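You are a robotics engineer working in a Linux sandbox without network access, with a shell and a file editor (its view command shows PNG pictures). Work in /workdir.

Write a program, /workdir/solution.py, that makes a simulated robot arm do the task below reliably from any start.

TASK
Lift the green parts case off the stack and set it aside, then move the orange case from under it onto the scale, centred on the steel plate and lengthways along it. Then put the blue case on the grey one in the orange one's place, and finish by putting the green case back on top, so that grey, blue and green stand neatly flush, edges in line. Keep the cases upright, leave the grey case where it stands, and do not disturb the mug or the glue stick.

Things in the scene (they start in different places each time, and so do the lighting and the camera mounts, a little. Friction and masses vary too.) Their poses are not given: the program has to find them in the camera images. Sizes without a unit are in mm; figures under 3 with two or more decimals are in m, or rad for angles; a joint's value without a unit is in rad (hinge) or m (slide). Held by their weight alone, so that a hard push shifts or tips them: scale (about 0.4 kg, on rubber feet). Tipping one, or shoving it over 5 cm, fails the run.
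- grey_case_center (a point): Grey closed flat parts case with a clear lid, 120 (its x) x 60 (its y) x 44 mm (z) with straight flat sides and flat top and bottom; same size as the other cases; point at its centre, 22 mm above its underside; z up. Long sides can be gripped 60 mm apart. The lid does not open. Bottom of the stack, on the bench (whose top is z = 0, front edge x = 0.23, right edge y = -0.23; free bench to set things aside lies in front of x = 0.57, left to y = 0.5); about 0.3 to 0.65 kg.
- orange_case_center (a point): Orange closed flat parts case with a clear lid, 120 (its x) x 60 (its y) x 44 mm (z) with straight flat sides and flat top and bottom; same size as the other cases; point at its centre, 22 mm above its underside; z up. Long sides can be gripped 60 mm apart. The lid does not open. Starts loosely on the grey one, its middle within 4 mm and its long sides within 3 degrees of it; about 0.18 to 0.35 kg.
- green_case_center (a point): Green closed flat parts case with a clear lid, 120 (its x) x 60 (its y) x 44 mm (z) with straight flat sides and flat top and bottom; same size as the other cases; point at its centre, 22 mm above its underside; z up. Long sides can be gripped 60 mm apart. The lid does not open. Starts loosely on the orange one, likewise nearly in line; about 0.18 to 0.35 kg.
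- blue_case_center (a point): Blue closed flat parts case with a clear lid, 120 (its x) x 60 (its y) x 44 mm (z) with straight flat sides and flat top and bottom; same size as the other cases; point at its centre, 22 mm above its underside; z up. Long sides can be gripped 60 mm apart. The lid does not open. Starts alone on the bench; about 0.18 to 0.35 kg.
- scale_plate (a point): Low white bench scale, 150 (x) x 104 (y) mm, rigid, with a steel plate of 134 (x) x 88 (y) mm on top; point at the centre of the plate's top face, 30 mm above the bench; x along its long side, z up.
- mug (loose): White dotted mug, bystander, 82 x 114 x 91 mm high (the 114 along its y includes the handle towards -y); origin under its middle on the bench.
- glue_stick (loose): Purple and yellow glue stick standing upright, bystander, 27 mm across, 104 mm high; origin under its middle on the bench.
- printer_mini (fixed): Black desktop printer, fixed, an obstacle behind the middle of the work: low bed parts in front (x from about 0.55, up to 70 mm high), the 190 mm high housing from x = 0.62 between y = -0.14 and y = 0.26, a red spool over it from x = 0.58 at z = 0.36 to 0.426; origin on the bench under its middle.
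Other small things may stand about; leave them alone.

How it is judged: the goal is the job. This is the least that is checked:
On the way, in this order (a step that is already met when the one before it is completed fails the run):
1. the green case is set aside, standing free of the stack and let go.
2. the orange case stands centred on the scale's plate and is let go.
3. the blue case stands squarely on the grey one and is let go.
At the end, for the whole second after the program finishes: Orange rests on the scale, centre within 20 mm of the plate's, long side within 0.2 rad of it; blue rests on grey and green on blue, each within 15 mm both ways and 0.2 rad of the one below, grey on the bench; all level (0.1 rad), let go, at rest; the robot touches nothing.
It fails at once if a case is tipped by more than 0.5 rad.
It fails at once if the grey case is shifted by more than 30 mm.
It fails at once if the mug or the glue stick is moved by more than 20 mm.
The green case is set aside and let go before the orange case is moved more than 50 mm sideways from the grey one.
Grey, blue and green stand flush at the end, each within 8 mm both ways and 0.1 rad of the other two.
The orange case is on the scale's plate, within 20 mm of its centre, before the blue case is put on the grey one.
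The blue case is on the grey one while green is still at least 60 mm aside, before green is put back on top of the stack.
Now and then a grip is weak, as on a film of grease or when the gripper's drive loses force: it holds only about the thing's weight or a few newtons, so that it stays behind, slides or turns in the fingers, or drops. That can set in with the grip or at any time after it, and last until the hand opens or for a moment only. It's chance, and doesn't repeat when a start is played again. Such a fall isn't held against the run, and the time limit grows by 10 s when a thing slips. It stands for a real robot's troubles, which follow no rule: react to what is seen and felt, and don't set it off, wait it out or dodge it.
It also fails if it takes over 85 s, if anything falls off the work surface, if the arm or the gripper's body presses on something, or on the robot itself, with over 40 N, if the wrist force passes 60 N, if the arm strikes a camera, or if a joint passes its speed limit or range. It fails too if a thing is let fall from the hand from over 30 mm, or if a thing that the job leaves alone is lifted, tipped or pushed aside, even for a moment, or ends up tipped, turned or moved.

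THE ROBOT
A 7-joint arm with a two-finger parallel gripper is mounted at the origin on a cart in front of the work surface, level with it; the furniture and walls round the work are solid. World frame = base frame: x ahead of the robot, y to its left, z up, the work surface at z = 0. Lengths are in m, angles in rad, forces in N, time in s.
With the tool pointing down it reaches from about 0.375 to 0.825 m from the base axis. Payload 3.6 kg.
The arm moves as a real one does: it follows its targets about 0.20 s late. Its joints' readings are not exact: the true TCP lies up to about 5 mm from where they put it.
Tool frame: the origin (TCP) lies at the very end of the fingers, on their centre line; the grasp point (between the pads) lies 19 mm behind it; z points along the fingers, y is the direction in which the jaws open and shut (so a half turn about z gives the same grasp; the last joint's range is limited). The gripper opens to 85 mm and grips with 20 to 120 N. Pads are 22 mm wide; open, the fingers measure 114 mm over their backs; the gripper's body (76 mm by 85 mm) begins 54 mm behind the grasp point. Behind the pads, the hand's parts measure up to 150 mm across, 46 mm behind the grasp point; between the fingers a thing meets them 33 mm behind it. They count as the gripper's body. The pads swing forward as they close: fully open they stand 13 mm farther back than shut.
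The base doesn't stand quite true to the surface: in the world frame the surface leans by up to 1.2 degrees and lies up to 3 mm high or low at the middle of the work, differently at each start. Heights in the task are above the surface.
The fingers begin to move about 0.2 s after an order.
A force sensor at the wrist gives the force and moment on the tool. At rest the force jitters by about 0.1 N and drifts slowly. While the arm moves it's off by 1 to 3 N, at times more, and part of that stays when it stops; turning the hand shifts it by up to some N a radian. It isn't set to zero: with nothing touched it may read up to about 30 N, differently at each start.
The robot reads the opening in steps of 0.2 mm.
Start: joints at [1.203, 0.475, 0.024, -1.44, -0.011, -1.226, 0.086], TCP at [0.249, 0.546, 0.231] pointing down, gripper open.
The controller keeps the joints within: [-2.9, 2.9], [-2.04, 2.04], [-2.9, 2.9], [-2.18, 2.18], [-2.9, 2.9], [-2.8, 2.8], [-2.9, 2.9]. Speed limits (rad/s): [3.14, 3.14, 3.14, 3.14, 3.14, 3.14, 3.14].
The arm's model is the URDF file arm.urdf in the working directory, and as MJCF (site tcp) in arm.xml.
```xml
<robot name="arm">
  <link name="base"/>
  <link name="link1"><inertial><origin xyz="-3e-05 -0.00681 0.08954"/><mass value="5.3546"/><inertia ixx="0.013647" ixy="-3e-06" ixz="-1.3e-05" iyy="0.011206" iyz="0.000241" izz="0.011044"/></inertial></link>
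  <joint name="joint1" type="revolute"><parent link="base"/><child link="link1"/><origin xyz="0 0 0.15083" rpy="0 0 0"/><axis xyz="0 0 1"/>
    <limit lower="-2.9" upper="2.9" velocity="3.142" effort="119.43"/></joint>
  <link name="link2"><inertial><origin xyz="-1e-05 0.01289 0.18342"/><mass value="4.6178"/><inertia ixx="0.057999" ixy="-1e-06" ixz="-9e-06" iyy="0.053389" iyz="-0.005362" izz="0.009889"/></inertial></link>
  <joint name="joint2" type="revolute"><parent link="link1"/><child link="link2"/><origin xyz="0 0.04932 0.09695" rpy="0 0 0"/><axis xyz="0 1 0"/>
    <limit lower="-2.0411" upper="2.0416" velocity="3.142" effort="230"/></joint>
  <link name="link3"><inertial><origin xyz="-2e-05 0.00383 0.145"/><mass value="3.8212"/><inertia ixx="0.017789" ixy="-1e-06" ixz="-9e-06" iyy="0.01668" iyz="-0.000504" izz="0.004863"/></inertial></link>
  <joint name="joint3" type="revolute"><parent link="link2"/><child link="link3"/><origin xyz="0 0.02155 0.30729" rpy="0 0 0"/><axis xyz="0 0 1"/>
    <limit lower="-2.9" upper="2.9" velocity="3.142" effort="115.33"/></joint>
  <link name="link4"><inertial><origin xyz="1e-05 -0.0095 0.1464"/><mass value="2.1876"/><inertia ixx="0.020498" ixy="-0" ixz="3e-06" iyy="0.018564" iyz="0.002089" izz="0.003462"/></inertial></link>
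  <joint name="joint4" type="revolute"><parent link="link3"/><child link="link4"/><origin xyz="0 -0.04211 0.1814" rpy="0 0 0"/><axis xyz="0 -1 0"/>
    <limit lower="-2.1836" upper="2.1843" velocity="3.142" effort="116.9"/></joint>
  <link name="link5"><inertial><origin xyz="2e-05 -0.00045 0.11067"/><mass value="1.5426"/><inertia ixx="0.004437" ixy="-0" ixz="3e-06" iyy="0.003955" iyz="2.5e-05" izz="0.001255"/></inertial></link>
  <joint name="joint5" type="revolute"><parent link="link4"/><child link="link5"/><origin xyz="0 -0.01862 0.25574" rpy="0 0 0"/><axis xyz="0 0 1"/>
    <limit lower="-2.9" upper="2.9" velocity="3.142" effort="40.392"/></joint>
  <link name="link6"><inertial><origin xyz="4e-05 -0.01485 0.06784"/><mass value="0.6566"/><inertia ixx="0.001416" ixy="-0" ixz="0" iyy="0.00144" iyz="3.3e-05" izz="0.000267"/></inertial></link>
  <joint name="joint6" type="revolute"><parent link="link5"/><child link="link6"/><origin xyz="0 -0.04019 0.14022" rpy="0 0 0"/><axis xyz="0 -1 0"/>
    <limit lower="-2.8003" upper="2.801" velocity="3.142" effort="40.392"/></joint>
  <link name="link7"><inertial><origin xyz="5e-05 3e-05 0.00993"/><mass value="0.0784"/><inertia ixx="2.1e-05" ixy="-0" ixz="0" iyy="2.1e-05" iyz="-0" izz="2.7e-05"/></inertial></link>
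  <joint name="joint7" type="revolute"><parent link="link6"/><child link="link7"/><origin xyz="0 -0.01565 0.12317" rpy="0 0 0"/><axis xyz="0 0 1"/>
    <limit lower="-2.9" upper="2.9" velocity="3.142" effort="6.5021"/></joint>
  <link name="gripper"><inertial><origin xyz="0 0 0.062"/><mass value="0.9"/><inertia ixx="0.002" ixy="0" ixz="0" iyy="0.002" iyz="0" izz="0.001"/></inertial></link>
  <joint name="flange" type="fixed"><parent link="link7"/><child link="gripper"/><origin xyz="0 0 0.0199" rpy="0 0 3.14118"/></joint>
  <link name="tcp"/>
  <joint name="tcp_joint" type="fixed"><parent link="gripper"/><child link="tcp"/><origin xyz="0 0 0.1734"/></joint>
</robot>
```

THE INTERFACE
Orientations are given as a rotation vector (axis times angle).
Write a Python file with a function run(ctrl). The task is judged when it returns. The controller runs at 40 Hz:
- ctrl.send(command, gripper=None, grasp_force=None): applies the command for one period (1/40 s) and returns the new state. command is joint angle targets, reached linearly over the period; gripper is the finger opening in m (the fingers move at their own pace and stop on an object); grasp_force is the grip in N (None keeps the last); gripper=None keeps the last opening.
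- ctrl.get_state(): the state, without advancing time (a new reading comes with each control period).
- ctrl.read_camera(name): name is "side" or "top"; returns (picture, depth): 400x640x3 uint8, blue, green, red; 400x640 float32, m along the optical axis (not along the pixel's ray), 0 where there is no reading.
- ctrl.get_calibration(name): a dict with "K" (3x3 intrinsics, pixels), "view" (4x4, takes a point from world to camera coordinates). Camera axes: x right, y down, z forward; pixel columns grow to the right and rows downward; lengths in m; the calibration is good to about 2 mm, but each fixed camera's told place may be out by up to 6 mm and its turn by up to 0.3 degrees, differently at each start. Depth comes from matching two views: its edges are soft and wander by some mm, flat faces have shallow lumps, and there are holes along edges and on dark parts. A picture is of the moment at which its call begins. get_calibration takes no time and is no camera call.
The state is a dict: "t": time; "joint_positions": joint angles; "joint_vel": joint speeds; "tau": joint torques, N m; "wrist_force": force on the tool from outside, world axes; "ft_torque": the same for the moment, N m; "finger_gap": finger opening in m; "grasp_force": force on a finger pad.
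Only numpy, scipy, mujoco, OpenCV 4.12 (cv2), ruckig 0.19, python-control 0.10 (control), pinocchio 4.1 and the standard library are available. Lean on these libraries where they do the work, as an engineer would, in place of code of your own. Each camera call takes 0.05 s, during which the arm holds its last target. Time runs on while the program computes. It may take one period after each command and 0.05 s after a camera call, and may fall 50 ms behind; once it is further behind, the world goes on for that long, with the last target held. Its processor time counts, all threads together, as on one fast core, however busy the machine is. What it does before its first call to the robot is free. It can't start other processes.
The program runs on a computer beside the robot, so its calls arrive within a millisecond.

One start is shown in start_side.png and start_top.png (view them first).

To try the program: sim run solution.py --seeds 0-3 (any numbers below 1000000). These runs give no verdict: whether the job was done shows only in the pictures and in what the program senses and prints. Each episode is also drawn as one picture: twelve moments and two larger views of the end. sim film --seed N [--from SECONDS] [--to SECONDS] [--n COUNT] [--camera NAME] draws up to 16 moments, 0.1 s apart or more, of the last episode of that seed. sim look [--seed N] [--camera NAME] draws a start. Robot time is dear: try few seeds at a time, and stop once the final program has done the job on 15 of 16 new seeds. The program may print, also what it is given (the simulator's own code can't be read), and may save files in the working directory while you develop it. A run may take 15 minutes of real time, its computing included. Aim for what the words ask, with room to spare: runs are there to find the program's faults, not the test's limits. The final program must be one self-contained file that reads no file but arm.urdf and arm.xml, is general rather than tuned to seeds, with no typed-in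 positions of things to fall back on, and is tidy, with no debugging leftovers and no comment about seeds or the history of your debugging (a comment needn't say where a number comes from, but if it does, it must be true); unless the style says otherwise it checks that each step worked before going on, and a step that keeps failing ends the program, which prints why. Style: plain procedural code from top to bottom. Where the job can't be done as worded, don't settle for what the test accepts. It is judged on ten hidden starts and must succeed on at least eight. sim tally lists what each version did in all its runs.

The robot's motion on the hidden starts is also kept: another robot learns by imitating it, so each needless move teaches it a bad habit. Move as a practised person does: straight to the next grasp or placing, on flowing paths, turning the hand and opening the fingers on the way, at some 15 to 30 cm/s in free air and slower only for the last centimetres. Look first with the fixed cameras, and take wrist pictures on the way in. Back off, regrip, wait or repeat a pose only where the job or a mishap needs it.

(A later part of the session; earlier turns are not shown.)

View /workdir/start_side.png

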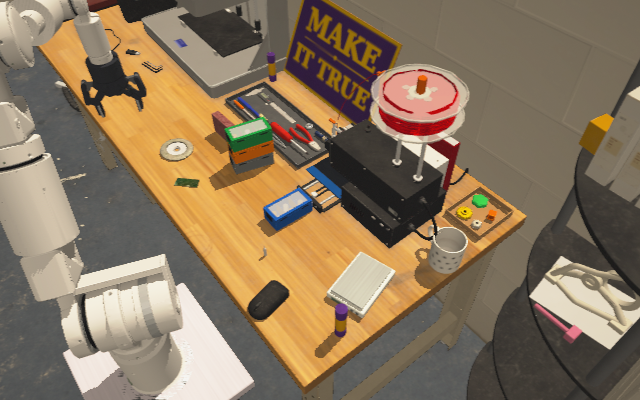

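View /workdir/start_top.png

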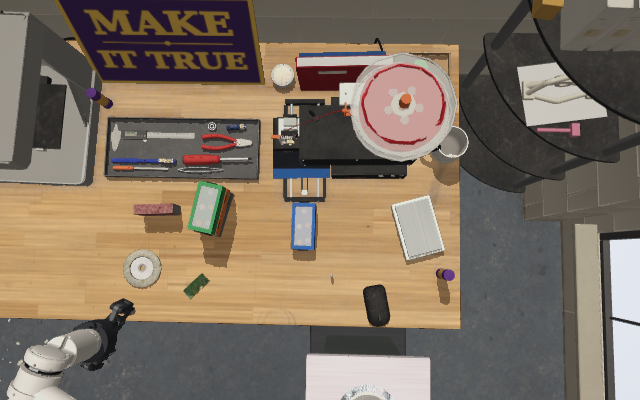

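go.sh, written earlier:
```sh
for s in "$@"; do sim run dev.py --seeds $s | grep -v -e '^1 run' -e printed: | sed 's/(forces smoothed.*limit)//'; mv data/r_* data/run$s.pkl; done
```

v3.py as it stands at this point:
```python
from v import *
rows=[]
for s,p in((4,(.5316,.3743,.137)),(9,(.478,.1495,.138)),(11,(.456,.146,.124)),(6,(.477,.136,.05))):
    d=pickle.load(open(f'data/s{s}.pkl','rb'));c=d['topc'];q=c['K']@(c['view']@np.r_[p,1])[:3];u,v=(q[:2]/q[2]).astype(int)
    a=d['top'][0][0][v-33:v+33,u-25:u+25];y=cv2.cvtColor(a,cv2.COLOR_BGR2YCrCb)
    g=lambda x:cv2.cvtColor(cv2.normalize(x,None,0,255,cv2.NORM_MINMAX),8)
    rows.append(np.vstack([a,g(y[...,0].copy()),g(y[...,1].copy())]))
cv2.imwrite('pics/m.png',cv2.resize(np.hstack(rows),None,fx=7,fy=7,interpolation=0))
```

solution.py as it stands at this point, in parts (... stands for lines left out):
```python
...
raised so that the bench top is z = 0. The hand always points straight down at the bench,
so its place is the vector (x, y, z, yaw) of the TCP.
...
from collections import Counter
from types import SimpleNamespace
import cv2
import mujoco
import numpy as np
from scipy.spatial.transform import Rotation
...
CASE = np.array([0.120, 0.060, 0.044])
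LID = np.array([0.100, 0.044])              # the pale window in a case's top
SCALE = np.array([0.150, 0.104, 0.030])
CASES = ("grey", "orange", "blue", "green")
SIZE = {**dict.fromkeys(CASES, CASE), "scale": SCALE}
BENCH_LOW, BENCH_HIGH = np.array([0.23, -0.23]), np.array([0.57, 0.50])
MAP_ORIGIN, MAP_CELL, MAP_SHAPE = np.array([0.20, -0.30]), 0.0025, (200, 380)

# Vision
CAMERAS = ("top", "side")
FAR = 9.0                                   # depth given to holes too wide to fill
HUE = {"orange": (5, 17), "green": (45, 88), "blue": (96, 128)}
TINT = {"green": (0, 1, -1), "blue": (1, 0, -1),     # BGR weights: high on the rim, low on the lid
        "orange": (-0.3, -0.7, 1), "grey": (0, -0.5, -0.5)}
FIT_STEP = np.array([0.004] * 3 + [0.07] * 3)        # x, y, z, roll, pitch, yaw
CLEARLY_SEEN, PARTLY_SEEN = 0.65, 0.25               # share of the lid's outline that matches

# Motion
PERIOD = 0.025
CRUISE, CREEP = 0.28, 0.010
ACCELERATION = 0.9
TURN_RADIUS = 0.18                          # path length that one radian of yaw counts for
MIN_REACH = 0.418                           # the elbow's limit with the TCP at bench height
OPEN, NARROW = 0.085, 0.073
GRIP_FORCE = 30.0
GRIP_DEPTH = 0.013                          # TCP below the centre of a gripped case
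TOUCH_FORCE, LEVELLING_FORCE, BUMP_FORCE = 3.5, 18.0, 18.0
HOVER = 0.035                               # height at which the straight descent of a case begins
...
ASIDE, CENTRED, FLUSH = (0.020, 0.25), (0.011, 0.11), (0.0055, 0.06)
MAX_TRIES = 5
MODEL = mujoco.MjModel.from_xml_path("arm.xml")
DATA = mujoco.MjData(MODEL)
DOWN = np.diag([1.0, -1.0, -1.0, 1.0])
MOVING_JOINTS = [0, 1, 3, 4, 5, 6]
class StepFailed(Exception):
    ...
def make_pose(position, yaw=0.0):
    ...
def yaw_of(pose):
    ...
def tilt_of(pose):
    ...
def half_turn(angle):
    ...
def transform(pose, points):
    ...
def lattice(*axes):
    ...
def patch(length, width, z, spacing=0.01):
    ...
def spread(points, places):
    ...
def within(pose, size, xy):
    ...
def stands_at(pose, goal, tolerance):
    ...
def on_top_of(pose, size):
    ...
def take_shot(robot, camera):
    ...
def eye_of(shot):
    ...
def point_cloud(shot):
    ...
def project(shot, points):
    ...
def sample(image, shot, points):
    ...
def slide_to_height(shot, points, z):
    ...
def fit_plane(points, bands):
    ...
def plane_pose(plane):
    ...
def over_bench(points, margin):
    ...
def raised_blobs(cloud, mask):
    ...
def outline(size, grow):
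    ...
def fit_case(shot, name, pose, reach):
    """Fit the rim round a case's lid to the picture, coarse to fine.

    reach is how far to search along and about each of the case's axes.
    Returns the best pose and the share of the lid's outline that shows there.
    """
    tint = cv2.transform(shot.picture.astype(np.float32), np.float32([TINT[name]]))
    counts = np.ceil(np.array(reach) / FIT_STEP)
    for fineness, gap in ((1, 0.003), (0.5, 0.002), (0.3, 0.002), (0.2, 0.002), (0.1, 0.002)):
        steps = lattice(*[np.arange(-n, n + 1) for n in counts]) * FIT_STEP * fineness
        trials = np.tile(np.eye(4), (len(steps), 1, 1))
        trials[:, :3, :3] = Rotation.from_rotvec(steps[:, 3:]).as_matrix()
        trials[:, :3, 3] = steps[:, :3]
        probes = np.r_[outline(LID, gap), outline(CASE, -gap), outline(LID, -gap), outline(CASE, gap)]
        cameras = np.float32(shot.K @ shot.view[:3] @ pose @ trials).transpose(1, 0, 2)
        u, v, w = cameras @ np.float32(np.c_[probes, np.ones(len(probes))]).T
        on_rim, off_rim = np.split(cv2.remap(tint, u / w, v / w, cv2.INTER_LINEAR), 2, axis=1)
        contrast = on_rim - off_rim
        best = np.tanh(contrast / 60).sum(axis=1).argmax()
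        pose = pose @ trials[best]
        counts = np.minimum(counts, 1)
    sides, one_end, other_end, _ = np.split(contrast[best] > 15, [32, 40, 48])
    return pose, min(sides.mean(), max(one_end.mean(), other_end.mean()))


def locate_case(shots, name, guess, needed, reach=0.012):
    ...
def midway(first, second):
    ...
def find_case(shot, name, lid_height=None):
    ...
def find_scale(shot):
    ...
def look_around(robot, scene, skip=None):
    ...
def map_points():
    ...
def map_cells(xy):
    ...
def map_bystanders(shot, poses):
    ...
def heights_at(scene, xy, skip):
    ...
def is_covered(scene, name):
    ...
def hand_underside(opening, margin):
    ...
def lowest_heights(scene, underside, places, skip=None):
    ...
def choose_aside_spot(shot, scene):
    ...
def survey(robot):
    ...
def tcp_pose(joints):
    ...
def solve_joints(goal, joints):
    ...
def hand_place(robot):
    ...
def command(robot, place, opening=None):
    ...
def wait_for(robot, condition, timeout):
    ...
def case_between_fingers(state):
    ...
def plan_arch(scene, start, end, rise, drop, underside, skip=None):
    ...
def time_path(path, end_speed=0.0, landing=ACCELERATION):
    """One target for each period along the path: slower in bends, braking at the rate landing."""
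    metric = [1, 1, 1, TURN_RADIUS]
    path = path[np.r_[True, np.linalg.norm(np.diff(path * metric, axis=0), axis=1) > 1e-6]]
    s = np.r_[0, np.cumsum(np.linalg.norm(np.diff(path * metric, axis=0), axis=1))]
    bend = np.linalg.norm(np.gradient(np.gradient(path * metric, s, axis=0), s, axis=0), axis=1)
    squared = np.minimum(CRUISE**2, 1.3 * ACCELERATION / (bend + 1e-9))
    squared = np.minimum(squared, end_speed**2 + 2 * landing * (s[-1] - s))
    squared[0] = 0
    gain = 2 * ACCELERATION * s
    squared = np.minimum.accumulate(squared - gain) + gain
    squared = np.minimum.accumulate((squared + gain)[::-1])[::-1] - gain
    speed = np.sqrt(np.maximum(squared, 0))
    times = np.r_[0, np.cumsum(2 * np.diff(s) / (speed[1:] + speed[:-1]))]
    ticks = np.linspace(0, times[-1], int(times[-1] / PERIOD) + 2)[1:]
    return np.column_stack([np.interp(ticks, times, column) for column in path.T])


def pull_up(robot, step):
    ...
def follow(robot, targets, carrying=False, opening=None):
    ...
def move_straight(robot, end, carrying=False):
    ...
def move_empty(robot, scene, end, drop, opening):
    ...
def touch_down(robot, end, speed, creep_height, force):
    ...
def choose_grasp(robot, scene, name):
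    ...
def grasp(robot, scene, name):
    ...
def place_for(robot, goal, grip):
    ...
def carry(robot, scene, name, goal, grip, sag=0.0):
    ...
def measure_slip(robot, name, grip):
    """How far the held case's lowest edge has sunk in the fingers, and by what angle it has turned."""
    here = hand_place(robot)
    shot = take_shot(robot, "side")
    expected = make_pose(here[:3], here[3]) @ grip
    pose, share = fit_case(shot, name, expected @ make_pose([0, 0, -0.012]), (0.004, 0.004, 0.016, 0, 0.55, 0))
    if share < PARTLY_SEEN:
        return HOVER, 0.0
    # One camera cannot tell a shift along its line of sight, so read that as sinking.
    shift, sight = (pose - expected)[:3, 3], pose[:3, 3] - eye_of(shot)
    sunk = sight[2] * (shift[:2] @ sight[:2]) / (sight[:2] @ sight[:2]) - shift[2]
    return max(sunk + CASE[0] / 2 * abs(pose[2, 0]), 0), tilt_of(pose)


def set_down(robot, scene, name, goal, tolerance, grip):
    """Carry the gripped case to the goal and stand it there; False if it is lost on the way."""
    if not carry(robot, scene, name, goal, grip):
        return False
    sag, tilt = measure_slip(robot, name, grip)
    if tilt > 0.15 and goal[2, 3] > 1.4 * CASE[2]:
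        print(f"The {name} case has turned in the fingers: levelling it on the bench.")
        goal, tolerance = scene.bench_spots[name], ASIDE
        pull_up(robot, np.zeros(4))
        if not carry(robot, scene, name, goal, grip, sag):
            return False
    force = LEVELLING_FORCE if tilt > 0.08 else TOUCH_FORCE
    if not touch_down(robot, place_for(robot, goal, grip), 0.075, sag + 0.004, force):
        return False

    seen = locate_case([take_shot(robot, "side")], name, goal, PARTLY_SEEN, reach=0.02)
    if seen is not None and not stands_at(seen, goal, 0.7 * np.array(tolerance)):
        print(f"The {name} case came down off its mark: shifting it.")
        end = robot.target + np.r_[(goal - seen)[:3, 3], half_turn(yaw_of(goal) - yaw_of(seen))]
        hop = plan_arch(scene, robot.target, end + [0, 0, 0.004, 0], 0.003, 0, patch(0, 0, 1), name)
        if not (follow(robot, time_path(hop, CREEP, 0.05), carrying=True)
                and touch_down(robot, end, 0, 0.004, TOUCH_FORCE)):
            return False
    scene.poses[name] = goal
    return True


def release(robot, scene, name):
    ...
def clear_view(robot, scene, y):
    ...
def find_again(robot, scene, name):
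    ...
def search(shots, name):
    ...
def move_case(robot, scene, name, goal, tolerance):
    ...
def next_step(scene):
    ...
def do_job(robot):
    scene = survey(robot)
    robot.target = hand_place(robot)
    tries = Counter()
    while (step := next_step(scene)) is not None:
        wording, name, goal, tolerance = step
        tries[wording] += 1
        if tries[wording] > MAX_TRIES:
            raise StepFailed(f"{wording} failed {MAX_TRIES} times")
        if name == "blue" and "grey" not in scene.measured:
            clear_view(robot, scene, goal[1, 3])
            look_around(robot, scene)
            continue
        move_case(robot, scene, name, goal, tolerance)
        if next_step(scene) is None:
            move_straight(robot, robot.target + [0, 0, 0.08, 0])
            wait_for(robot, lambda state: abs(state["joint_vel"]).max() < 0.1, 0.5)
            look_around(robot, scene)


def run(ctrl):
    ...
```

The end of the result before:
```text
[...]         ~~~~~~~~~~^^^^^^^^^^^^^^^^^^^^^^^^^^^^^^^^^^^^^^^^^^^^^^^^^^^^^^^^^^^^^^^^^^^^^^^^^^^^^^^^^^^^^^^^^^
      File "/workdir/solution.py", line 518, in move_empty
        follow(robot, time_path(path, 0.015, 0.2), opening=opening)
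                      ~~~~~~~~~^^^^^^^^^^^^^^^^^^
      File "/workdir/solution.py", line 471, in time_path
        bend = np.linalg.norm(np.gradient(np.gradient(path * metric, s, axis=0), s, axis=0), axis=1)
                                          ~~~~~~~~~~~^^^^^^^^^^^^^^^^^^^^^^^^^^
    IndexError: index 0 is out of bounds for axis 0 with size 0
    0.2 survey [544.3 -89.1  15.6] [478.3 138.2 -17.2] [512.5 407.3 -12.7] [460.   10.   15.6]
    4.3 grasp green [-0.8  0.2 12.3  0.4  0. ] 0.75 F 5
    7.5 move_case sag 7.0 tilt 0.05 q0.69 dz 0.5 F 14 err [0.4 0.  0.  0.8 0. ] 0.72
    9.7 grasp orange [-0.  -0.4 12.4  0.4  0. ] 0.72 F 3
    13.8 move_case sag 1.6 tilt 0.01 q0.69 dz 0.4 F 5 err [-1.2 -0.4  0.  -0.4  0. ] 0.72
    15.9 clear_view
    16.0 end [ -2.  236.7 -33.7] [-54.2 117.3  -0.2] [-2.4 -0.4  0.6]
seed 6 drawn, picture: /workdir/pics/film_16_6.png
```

```bash
cd /workdir; cat > lg.py <<'E'
from solution import *
import solution as S,pickle,sys,time
np.set_printoptions(precision=1,suppress=True,linewidth=200)
f=lambda p:None if p is None else np.r_[p[:3,3]*1e3,np.degrees(yaw_of(p)),np.degrees(tilt_of(p))]
def load(s):
    L,I,cal,B,sc=pickle.load(open(f'data/run{s}.pkl','rb'));out=[]
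    for t,g,n,(p,d) in I:
        r=SimpleNamespace(calibration=cal,ctrl=SimpleNamespace(read_camera=lambda n:(p,d.astype('f4'))));out.append((t,g,n,take_shot(r,n)))
    return L,out,B,sc
def crop(sh,p,txt='',w=70,k=4):
    uv=project(sh,p[:3]);t=cv2.resize(cv2.getRectSubPix(sh.picture,(w,w),(int(uv[0])+.5,int(uv[1])+.5)),None,fx=k,fy=k,interpolation=0);cv2.putText(t,txt,(3,14),0,.5,(255,255,255),1);return t
def grid(T,n):
    T=T+[T[0]*0]*(-len(T)%n);cv2.imwrite('pics/m.png',np.vstack([np.hstack(T[i:i+n]) for i in range(0,len(T),n)]))
E
cat > t3.py <<'E'
from lg import *
T=[]
for s,a,b in((1,11.2,15.3),(4,11.1,15.1),(6,13.3,16.1)):
    L,I,B,sc=load(s)
    for i,(t,g,n,sh) in enumerate(I):
        if a<t<b and (n=='top' or I[i-1][2]=='top'):
            p,q=fit_case(sh,'grey',sc.poses['grey'],(.012,.012,0,0,0,.1));print(s,round(t,1),n,f(p),q,locate_case([sh],'grey',sc.poses['grey'],CLEARLY_SEEN) is not None)
            T.append(crop(sh,sc.poses['grey'][:,3],f'{s} {t:.1f} {n}',60,7))
grid(T,4)
E
python t3.py
```

View /workdir/pics/m.png

```text
1 11.4 top [470.  144.7  22.   16.8   0. ] 0.75 True
1 11.4 side [464.9 142.2  22.   18.    0. ] 0.9375 True
1 14.9 top [470.  144.7  22.   16.8   0. ] 0.75 True
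1 14.9 side [464.9 142.2  22.   18.    0. ] 0.9375 True
4 11.4 top [517.9 367.1  22.   -6.8   0. ] 0.5 False
4 11.4 side [516.8 368.7  22.   -4.8   0. ] 0.5625 False
4 15.0 top [517.9 367.1  22.   -6.8   0. ] 0.5 False
4 15.0 side [516.8 368.7  22.   -4.8   0. ] 0.59375 False
6 13.5 top [531.4 -87.7  22.   15.2   0. ] 0.53125 False
6 13.6 side [ 534.6 -103.4   22.    16.8    0. ] 0.5 False
6 15.9 top [531.4 -87.7  22.   15.2   0. ] 0.53125 False
6 16.0 side [ 534.6 -103.4   22.    16.8    0. ] 0.5 False
```

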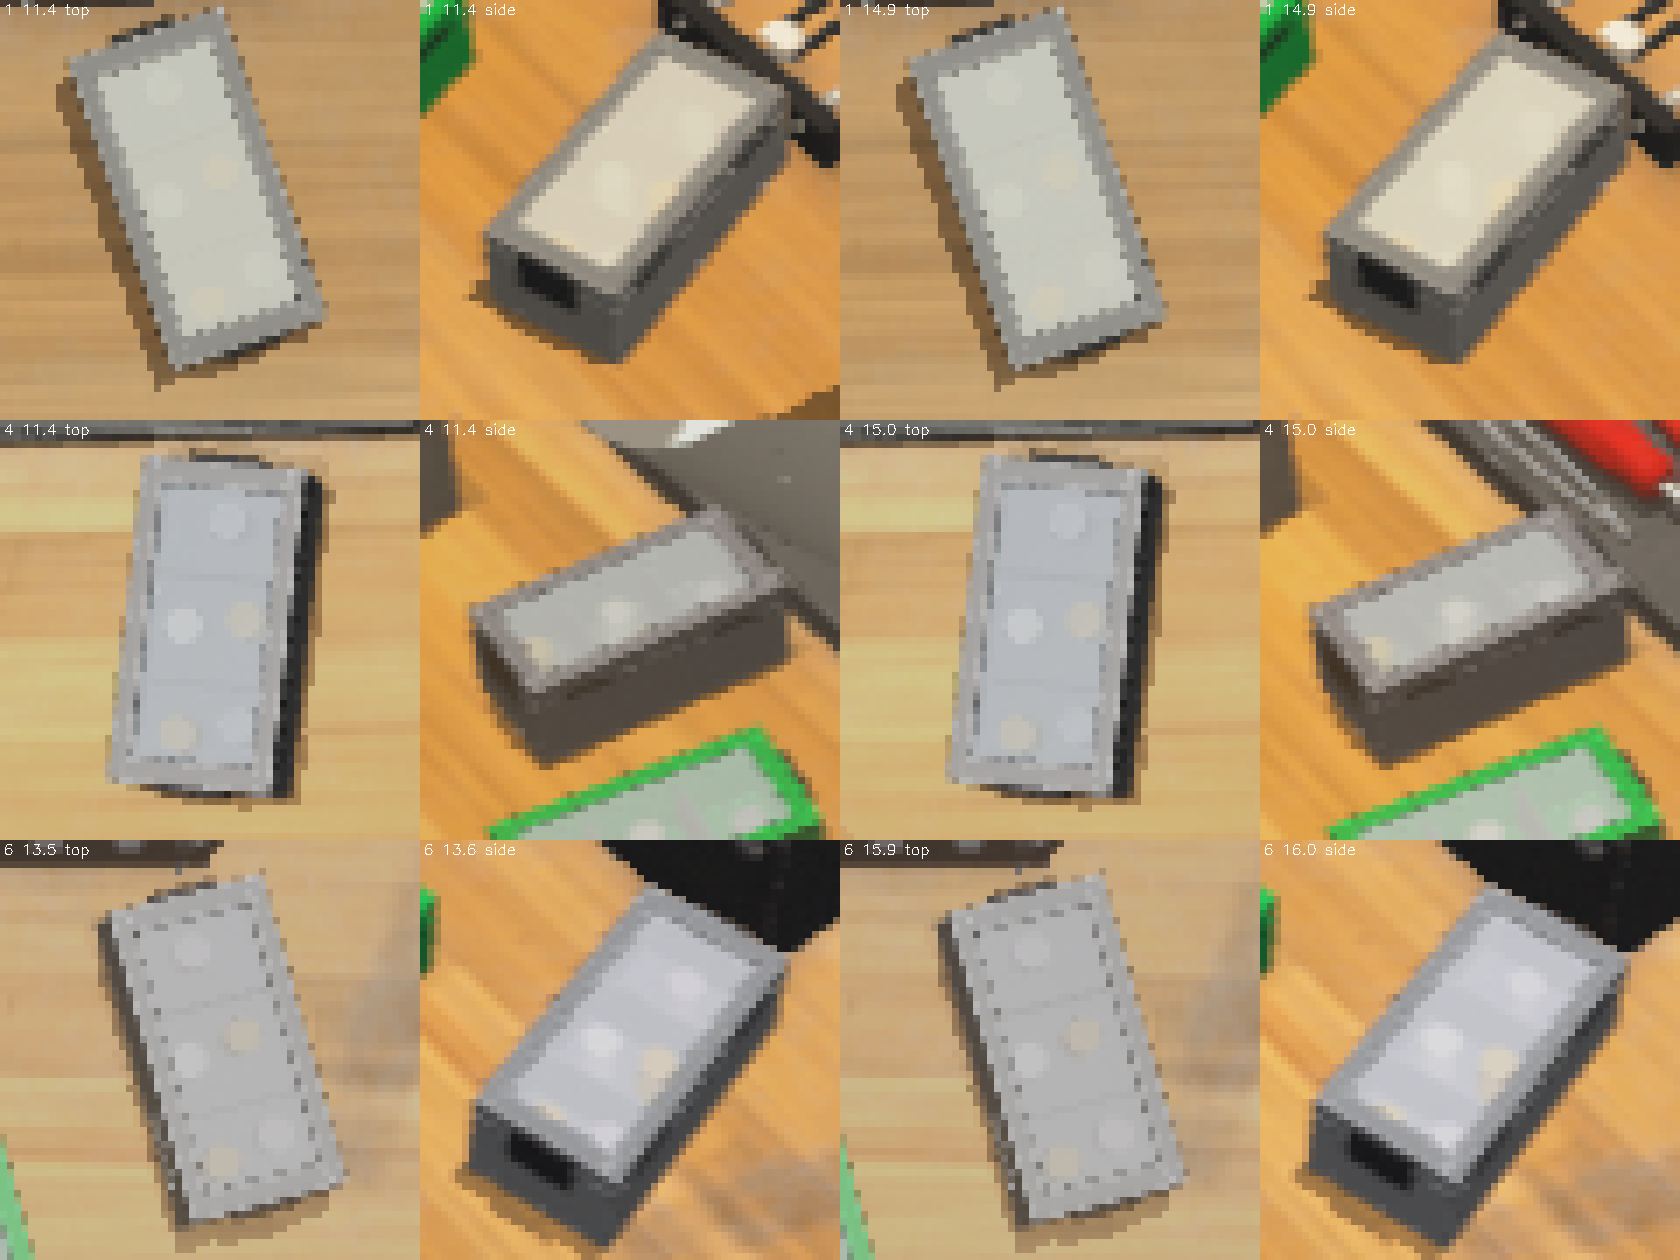

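```bash
cd /workdir; cat > ed.py <<'E'
def rep(a,b):
    s=open('solution.py').read();assert s.count(a)==1,a
    open('solution.py','w').write(s.replace(a,b))
E
python - <<'E'
from ed import rep
rep('''# BGR weights: high on the rim, low on the lid
        "orange": (-0.3, -0.7, 1), "grey": (0, -0.5, -0.5)}''','''# BGR weights that bring out each case's rim
        "orange": (-0.3, -0.7, 1), "grey": (1.5, 0, -0.5)}''')
rep('''        contrast = on_rim - off_rim
        best = np.tanh(contrast / 60).sum(axis=1).argmax()''','''        inner, outer = np.split(on_rim - off_rim, 2, axis=1)
        # The grey rim is only a little darker than its lid, so there the outer edge is the clear one.
        clear, faint = (outer, -inner) if name == "grey" else (inner, outer)
        best = (np.tanh(clear / 60) + np.tanh(faint / 60)).sum(axis=1).argmax()''')
rep('sides, one_end, other_end, _ = np.split(contrast[best] > 15, [32, 40, 48])','sides, one_end, other_end = np.split(clear[best] > 15, [32, 40])')
rep("the share of the lid's outline that shows there","the share of the rim's edge that shows there")
rep("# share of the lid's outline that matches","# share of the rim's edge that matches")
rep('''    return max(sunk + CASE[0] / 2 * abs(pose[2, 0]), 0), tilt_of(pose)''','''    tilt = tilt_of(pose) if tilt_of(pose) > 0.12 else 0.0       # less is within the fit's noise
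    return max(sunk + CASE[0] / 2 * np.sin(tilt), 0), tilt''')
rep('if tilt > 0.15 and goal','if tilt > 0.18 and goal')
rep('LEVELLING_FORCE if tilt > 0.08 else','LEVELLING_FORCE if tilt > 0 else')
rep('''            look_around(robot, scene)
            continue''','''            if "grey" in look_around(robot, scene):
                raise StepFailed("neither camera shows the grey case")
            continue''')
rep('''    s = np.r_[0, np.cumsum(np.linalg''','''    if len(path) < 3:
        return path[-1:]
    s = np.r_[0, np.cumsum(np.linalg''')
E
python t3.py;  bash go.sh 4 6 0
```

```text
1 11.4 top [472.6 145.6  22.   18.    0. ] 1.0 True
1 11.4 side [472.  144.9  22.   17.2   0. ] 1.0 True
1 14.9 top [472.6 145.6  22.   18.    0. ] 1.0 True
1 14.9 side [472.  144.9  22.   17.2   0. ] 1.0 True
4 11.4 top [525.9 372.3  22.   -7.2   0. ] 1.0 True
4 11.4 side [525.9 371.9  22.   -6.4   0. ] 1.0 True
4 15.0 top [525.9 372.3  22.   -7.2   0. ] 1.0 True
4 15.0 side [525.9 371.9  22.   -6.4   0. ] 1.0 True
6 13.5 top [542.1 -91.8  22.   16.4   0. ] 1.0 True
6 13.6 side [541.2 -92.9  22.   15.6   0. ] 1.0 True
6 15.9 top [542.1 -91.8  22.   16.4   0. ] 1.0 True
6 16.0 side [541.2 -92.9  22.   15.6   0. ] 1.0 True
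seed 4: ran (24.62 s, 0.17 s of it while the program computed)
  peaks : {'wrist_N': 11.09, 'joint_speed': 0.24}
    0.2 survey [526.6 375.8 -10.8] [461.3 132.3   5.2] [484.2 -75.5 -11.3] [460.  260.  -10.8]
    3.2 grasp green [ 0.5 -0.5 12.4  0.4  0. ] 0.69 F 11
    5.9 move_case sag 0.1 tilt 0.00 q0.59 dz 0.5 F 9 err [ 0.8  0.   0.  -0.4  0. ] 0.66
    8.1 grasp orange [ 0.1  0.3 12.3 -0.1  0. ] 0.62 F 2
    11.6 move_case sag 0.0 tilt 0.00 q0.53 dz 2.0 F 8 err [ 4.   1.2  0.  -0.4  0. ] 0.53
    14.1 grasp blue [ 0.4  0.7 12.4 -1.1  0. ] 0.5 F 16
    17.3 move_case sag 0.0 tilt 0.00 q0.59 dz -0.9 F 5 err [-2.   0.8  0.   0.   0. ] 0.62
    19.5 grasp green [ 0.8 -0.3 12.4 -0.2  0. ] 0.59 F 13
    22.4 move_case sag 0.0 tilt 0.00 q0.66 dz -0.4 F 6 err [-0.8  0.4  0.  -0.4  0. ] 0.56
    Done: orange is on the scale; grey, blue and green stand flush.
    23.3 end [-2.2  1.2 -0.2] [-1.9  1.2 -0.3] [ 1.6  2.6 -0.2]
seed 4 drawn, picture: /workdir/pics/film_17_4.png
seed 6: ran (27.77 s, 0.22 s of it while the program computed)
  peaks : {'wrist_N': 12.84, 'joint_speed': 0.35}
    0.2 survey [544.3 -89.1  15.6] [478.3 138.2 -17.2] [512.5 407.3 -12.7] [460.   10.   15.6]
    4.3 grasp green [-0.8  0.2 12.3  0.4  0. ] 0.75 F 4
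    7.3 move_case sag 4.0 tilt 0.00 q0.69 dz 0.5 F 13 err [0.4 0.  0.  0.  0. ] 0.69
    9.5 grasp orange [-0.1 -0.4 12.4  0.4  0. ] 0.72 F 3
    13.5 move_case sag 1.3 tilt 0.00 q0.66 dz 0.4 F 5 err [-1.2 -0.4  0.  -0.4  0. ] 0.72
    16.2 grasp blue [-0.1  0.4 12.5 -0.3  0. ] 0.69 F 16
    20.0 move_case sag 8.6 tilt 0.00 q0.75 dz -0.2 F 8 err [ 0.4 -0.4  0.   0.   0. ] 0.72
    22.2 grasp green [-0.8 -0.3 12.5 -0.1  0. ] 0.62 F 15
    25.5 move_case sag 4.8 tilt 0.00 q0.75 dz -0.5 F 8 err [-0.4 -0.4  0.   0.4  0. ] 0.75
    Done: orange is on the scale; grey, blue and green stand flush.
    26.3 end [ 0.8 -0.6  0. ] [ 0.1 -0.7  0.5] [-2.4 -0.6  0.6]
seed 6 drawn, picture: /workdir/pics/film_18_6.png
seed 0: ran (29.47 s, 0.23 s of it while the program computed)
  peaks : {'wrist_N': 13.92, 'joint_speed': 0.29}
    0.2 survey [503.9 -88.5 -17.6] [476.8 124.5  16.4] [484.2 381.6 -14.5] [360.  250.  -17.6]
    4.3 grasp green [-0.9 -0.1 12.4 -0.5  0. ] 0.59 F 12
    8.0 move_case sag 2.1 tilt 0.00 q0.66 dz -0.8 F 10 err [-1.2 -2.   0.   0.   0. ] 0.66
    11.0 grasp orange [-0.3 -0.6 12.4 -0.7  0. ] 0.56 F 5
    15.0 move_case sag 1.0 tilt 0.00 q0.72 dz -0.4 F 4 err [-2.  -1.2  0.   0.   0. ] 0.69
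    17.6 grasp blue [-1.8  0.5 12.5  0.1  0. ] 0.62 F 12
    20.6 move_case sag 0.6 tilt 0.00 q0.56 dz 0.4 F 8 err [1.6 0.  0.  0.4 0. ] 0.53
    23.6 grasp green [-1.9 -2.1 12.4  0.3  0. ] 0.66 F 12
    27.1 move_case sag 0.7 tilt 0.00 q0.56 dz 0.9 F 7 err [ 1.2 -0.   0.  -0.8  0. ] 0.53
    Done: orange is on the scale; grey, blue and green stand flush.
    28.0 end [ 1.8  0.2 -0.2] [ 2.  -0.4 -1. ] [-0.6 -2.  -0.2]
seed 0 drawn, picture: /workdir/pics/film_19_0.png
```

View /workdir/pics/film_18_6.png

```bash
cd /workdir; cat > pl.py <<'E'
from lg import *
import matplotlib;matplotlib.use('Agg');import matplotlib.pyplot as P
L,I,B,sc=load(sys.argv[1])
t=np.array([x[2]['t'] for x in L]);X=np.array([(np.linalg.inv(B)@tcp_pose(x[2]['joint_positions']))[:3,3] for x in L]);C=np.array([x[1] for x in L])
fig,a=P.subplots(5,1,figsize=(17,14))
a[0].plot(X[:,1],X[:,2],'.-',ms=3);a[0].plot(C[:,1],C[:,2],lw=.5);a[0].axis('equal')
a[1].plot(t[1:],np.linalg.norm(np.diff(X,axis=0),axis=1)/np.diff(t));a[2].plot(t,X[:,2],t,C[:,2])
a[3].plot(t,[x[2]['wrist_force']-L[0][2]['wrist_force'] for x in L]);a[4].plot(t,[(x[2]['finger_gap']*1e3,x[2]['grasp_force']) for x in L])
for k in a[1:]:
    k.grid()
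    if len(sys.argv)>2:k.set_xlim(float(sys.argv[2]),float(sys.argv[3]))
P.tight_layout();P.savefig('pics/p.png',dpi=90)
E
python pl.py 6; sim tally | tail -4
```

View /workdir/pics/p.png

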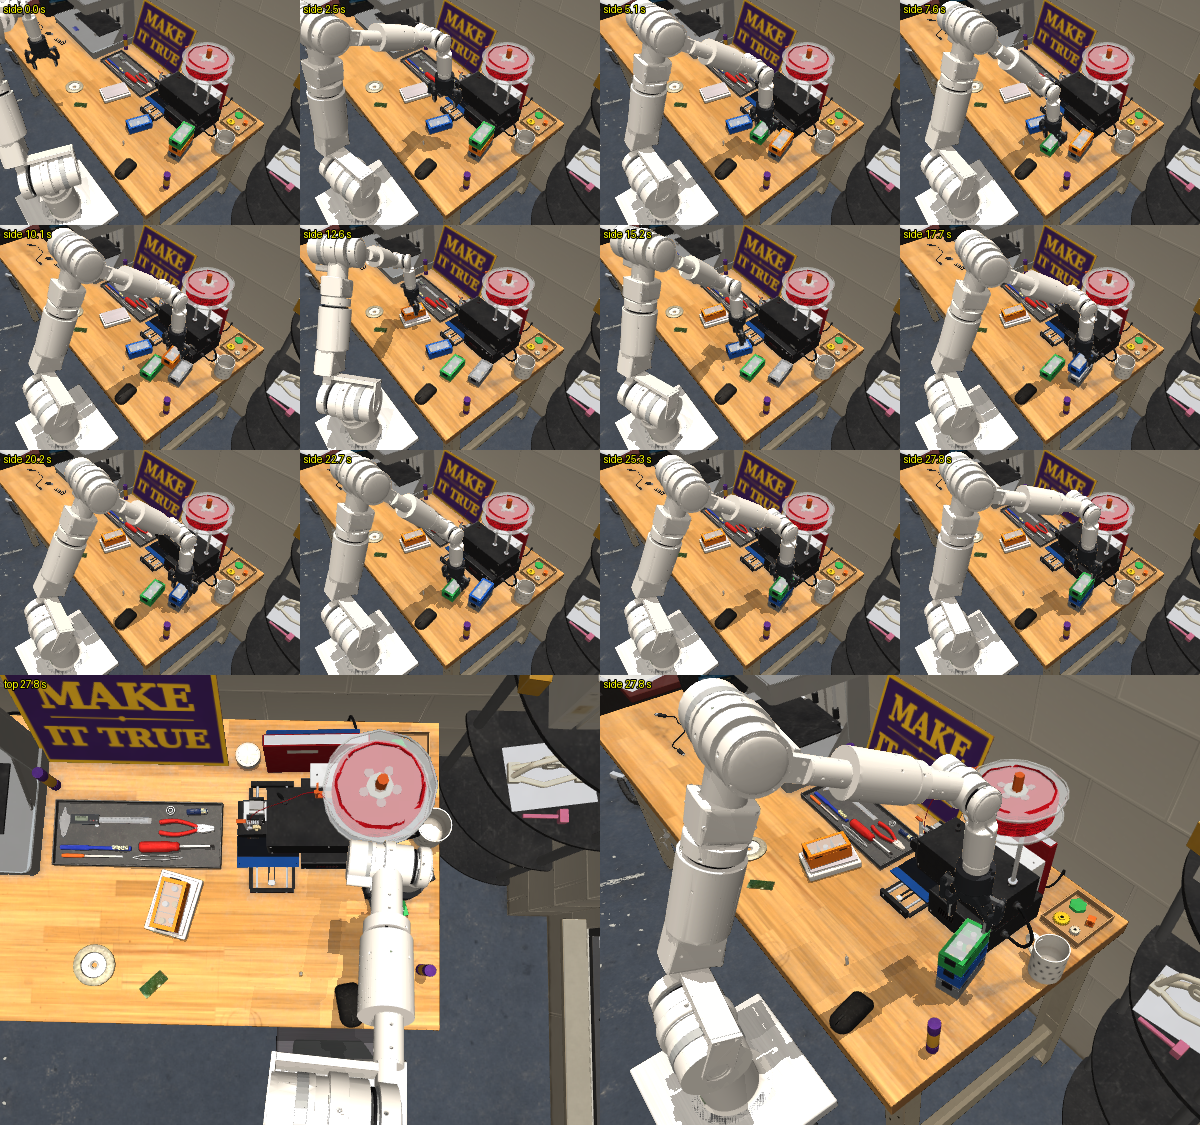

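```text
version 1, cap.py: 12 runs, on seeds 0-11; peak wrist force 1 N, highest fall 0 mm, largest shift of a thing to be left alone 0 mm
version 2, proto.py: 1 runs, on seeds 0; peak wrist force 23 N, highest fall 18 mm, largest shift of a thing to be left alone 7 mm
version 3, dev.py: 6 runs, on seeds 0-1,4,6; peak wrist force 14 N, highest fall 0 mm, largest shift of a thing to be left alone 0 mm
The program as it stands hasn't run.
```

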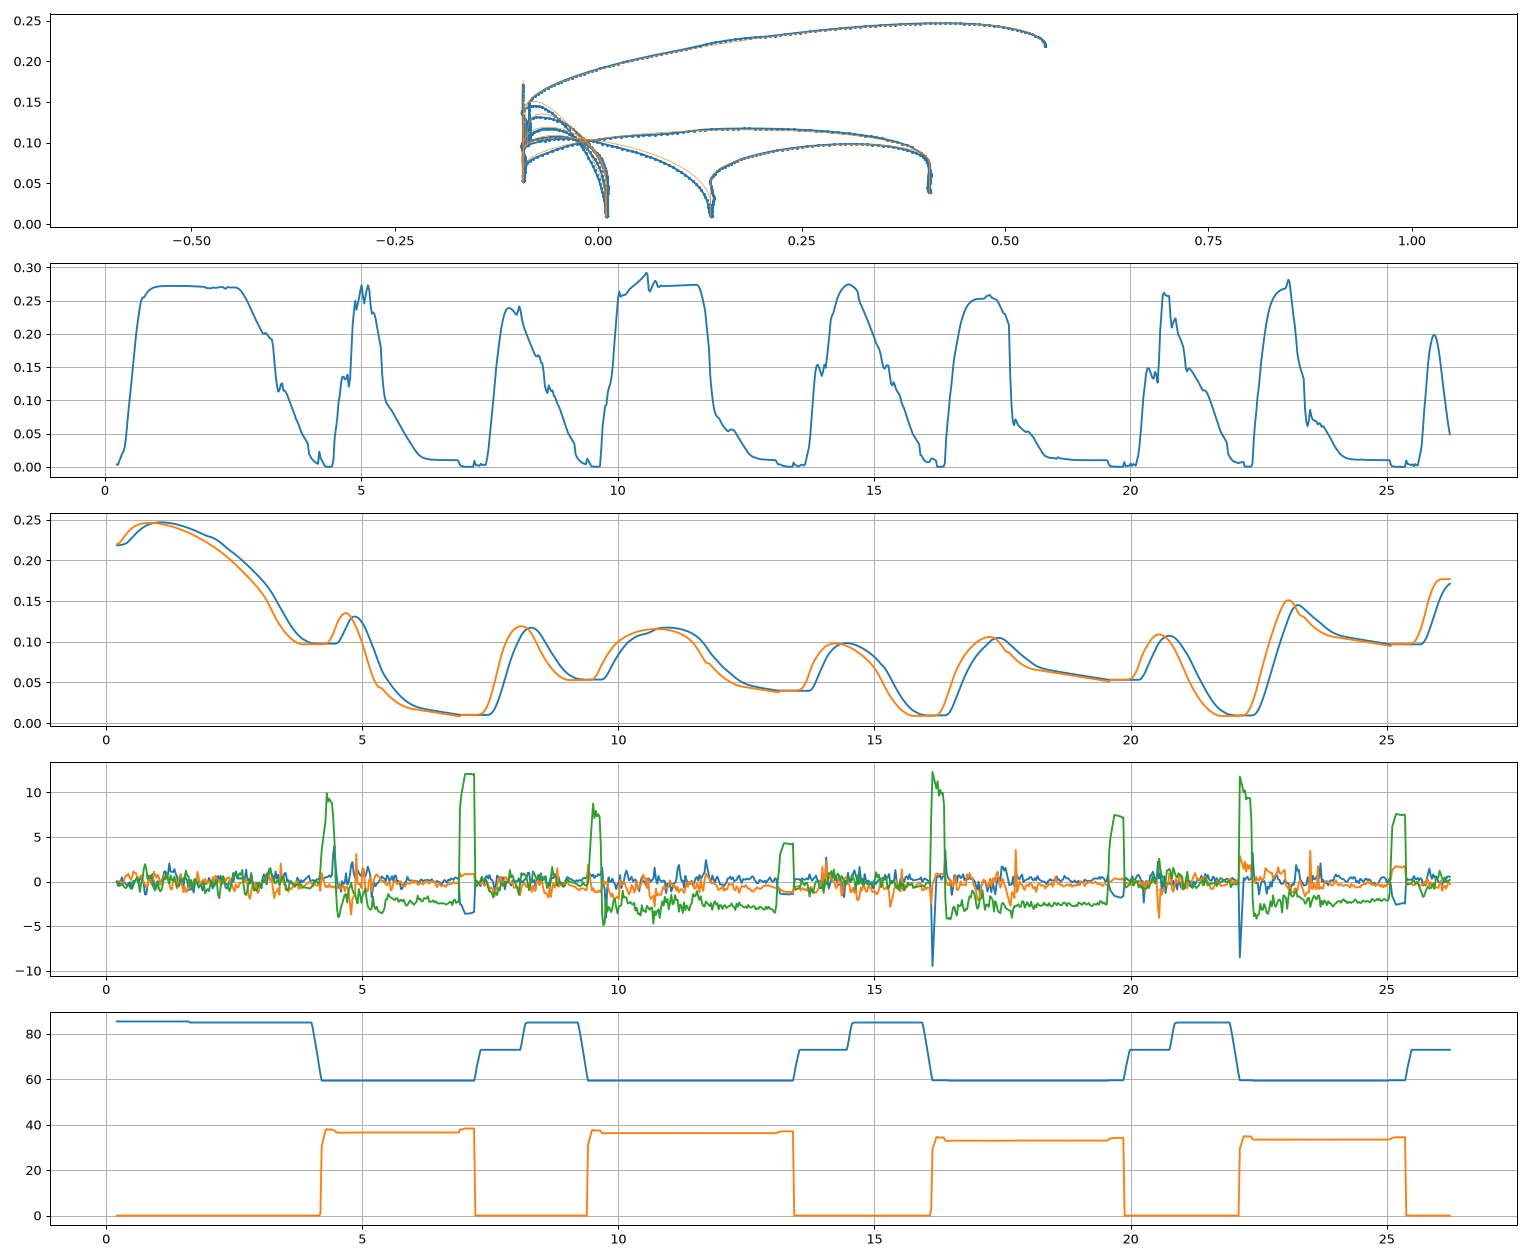

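```bash
cd /workdir; cat > t4.py <<'E'
from lg import *
import matplotlib;matplotlib.use('Agg');import matplotlib.pyplot as P
L,I,B,sc=load(6)
fig,a=P.subplots(2,3,figsize=(19,12));a=a.ravel()
tops=[x for x in I if x[2]=='top'];print([round(x[0],1) for x in tops])
for ax,k in zip(a,(0,1,3)):
    sh=tops[k][3];g=np.dstack([*np.meshgrid(np.arange(.42,.8,.001),np.arange(-.22,.14,.001),indexing='ij'),np.full((381,360),0)[:len(np.arange(.42,.8,.001))]+(.42,.413,.37,.37)[k]])
    ax.imshow(sample(sh.picture,sh,g)[...,::-1],origin='lower',extent=(-.22,.14,.42,.8));ax.set_title(str(tops[k][0]))
t=np.array([x[2]['t'] for x in L]);R=[]
for x in L:
    DATA.qpos[:]=x[2]['joint_positions'];mujoco.mj_forward(MODEL,DATA);R.append(x[2]['tau']-DATA.qfrc_bias)
a[3].plot(t,np.array(R)[:,:4])
c=point_cloud(tops[0][3]).reshape(-1,3);c=c[(c[:,2]>.34)&(c[:,0]>.5)&(c[:,0]<.8)&(abs(c[:,1])<.2)];a[4].scatter(c[:,1],c[:,0],c=c[:,2],s=3);a[4].axis('equal');a[4].grid()
for s in(6,4,0):
  L,I,B,sc=load(s);seg=[]
  for x,y in zip(L,L[1:]):
    if x[0]=='grasp':
        seg.append((np.linalg.inv(B)@tcp_pose(x[2]['joint_positions']))[:3,3])
        if y[0]!='grasp':
            d=(np.array(seg)-seg[-1])@make_pose([0,0,0],x[1][3])[:3,:3]*1e3;a[5].plot(d[-45:,1],d[-45:,2],'.-');seg=[]
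a[5].set_xlim(-20,20);a[5].set_ylim(-2,70);a[5].grid()
P.tight_layout();P.savefig('pics/p.png',dpi=90)
E
python t4.py
```

View /workdir/pics/p.png

```text
[0.0, 3.8, 7.0, 9.0, 13.2, 15.8, 19.7, 21.8, 25.2, 26.2]
```

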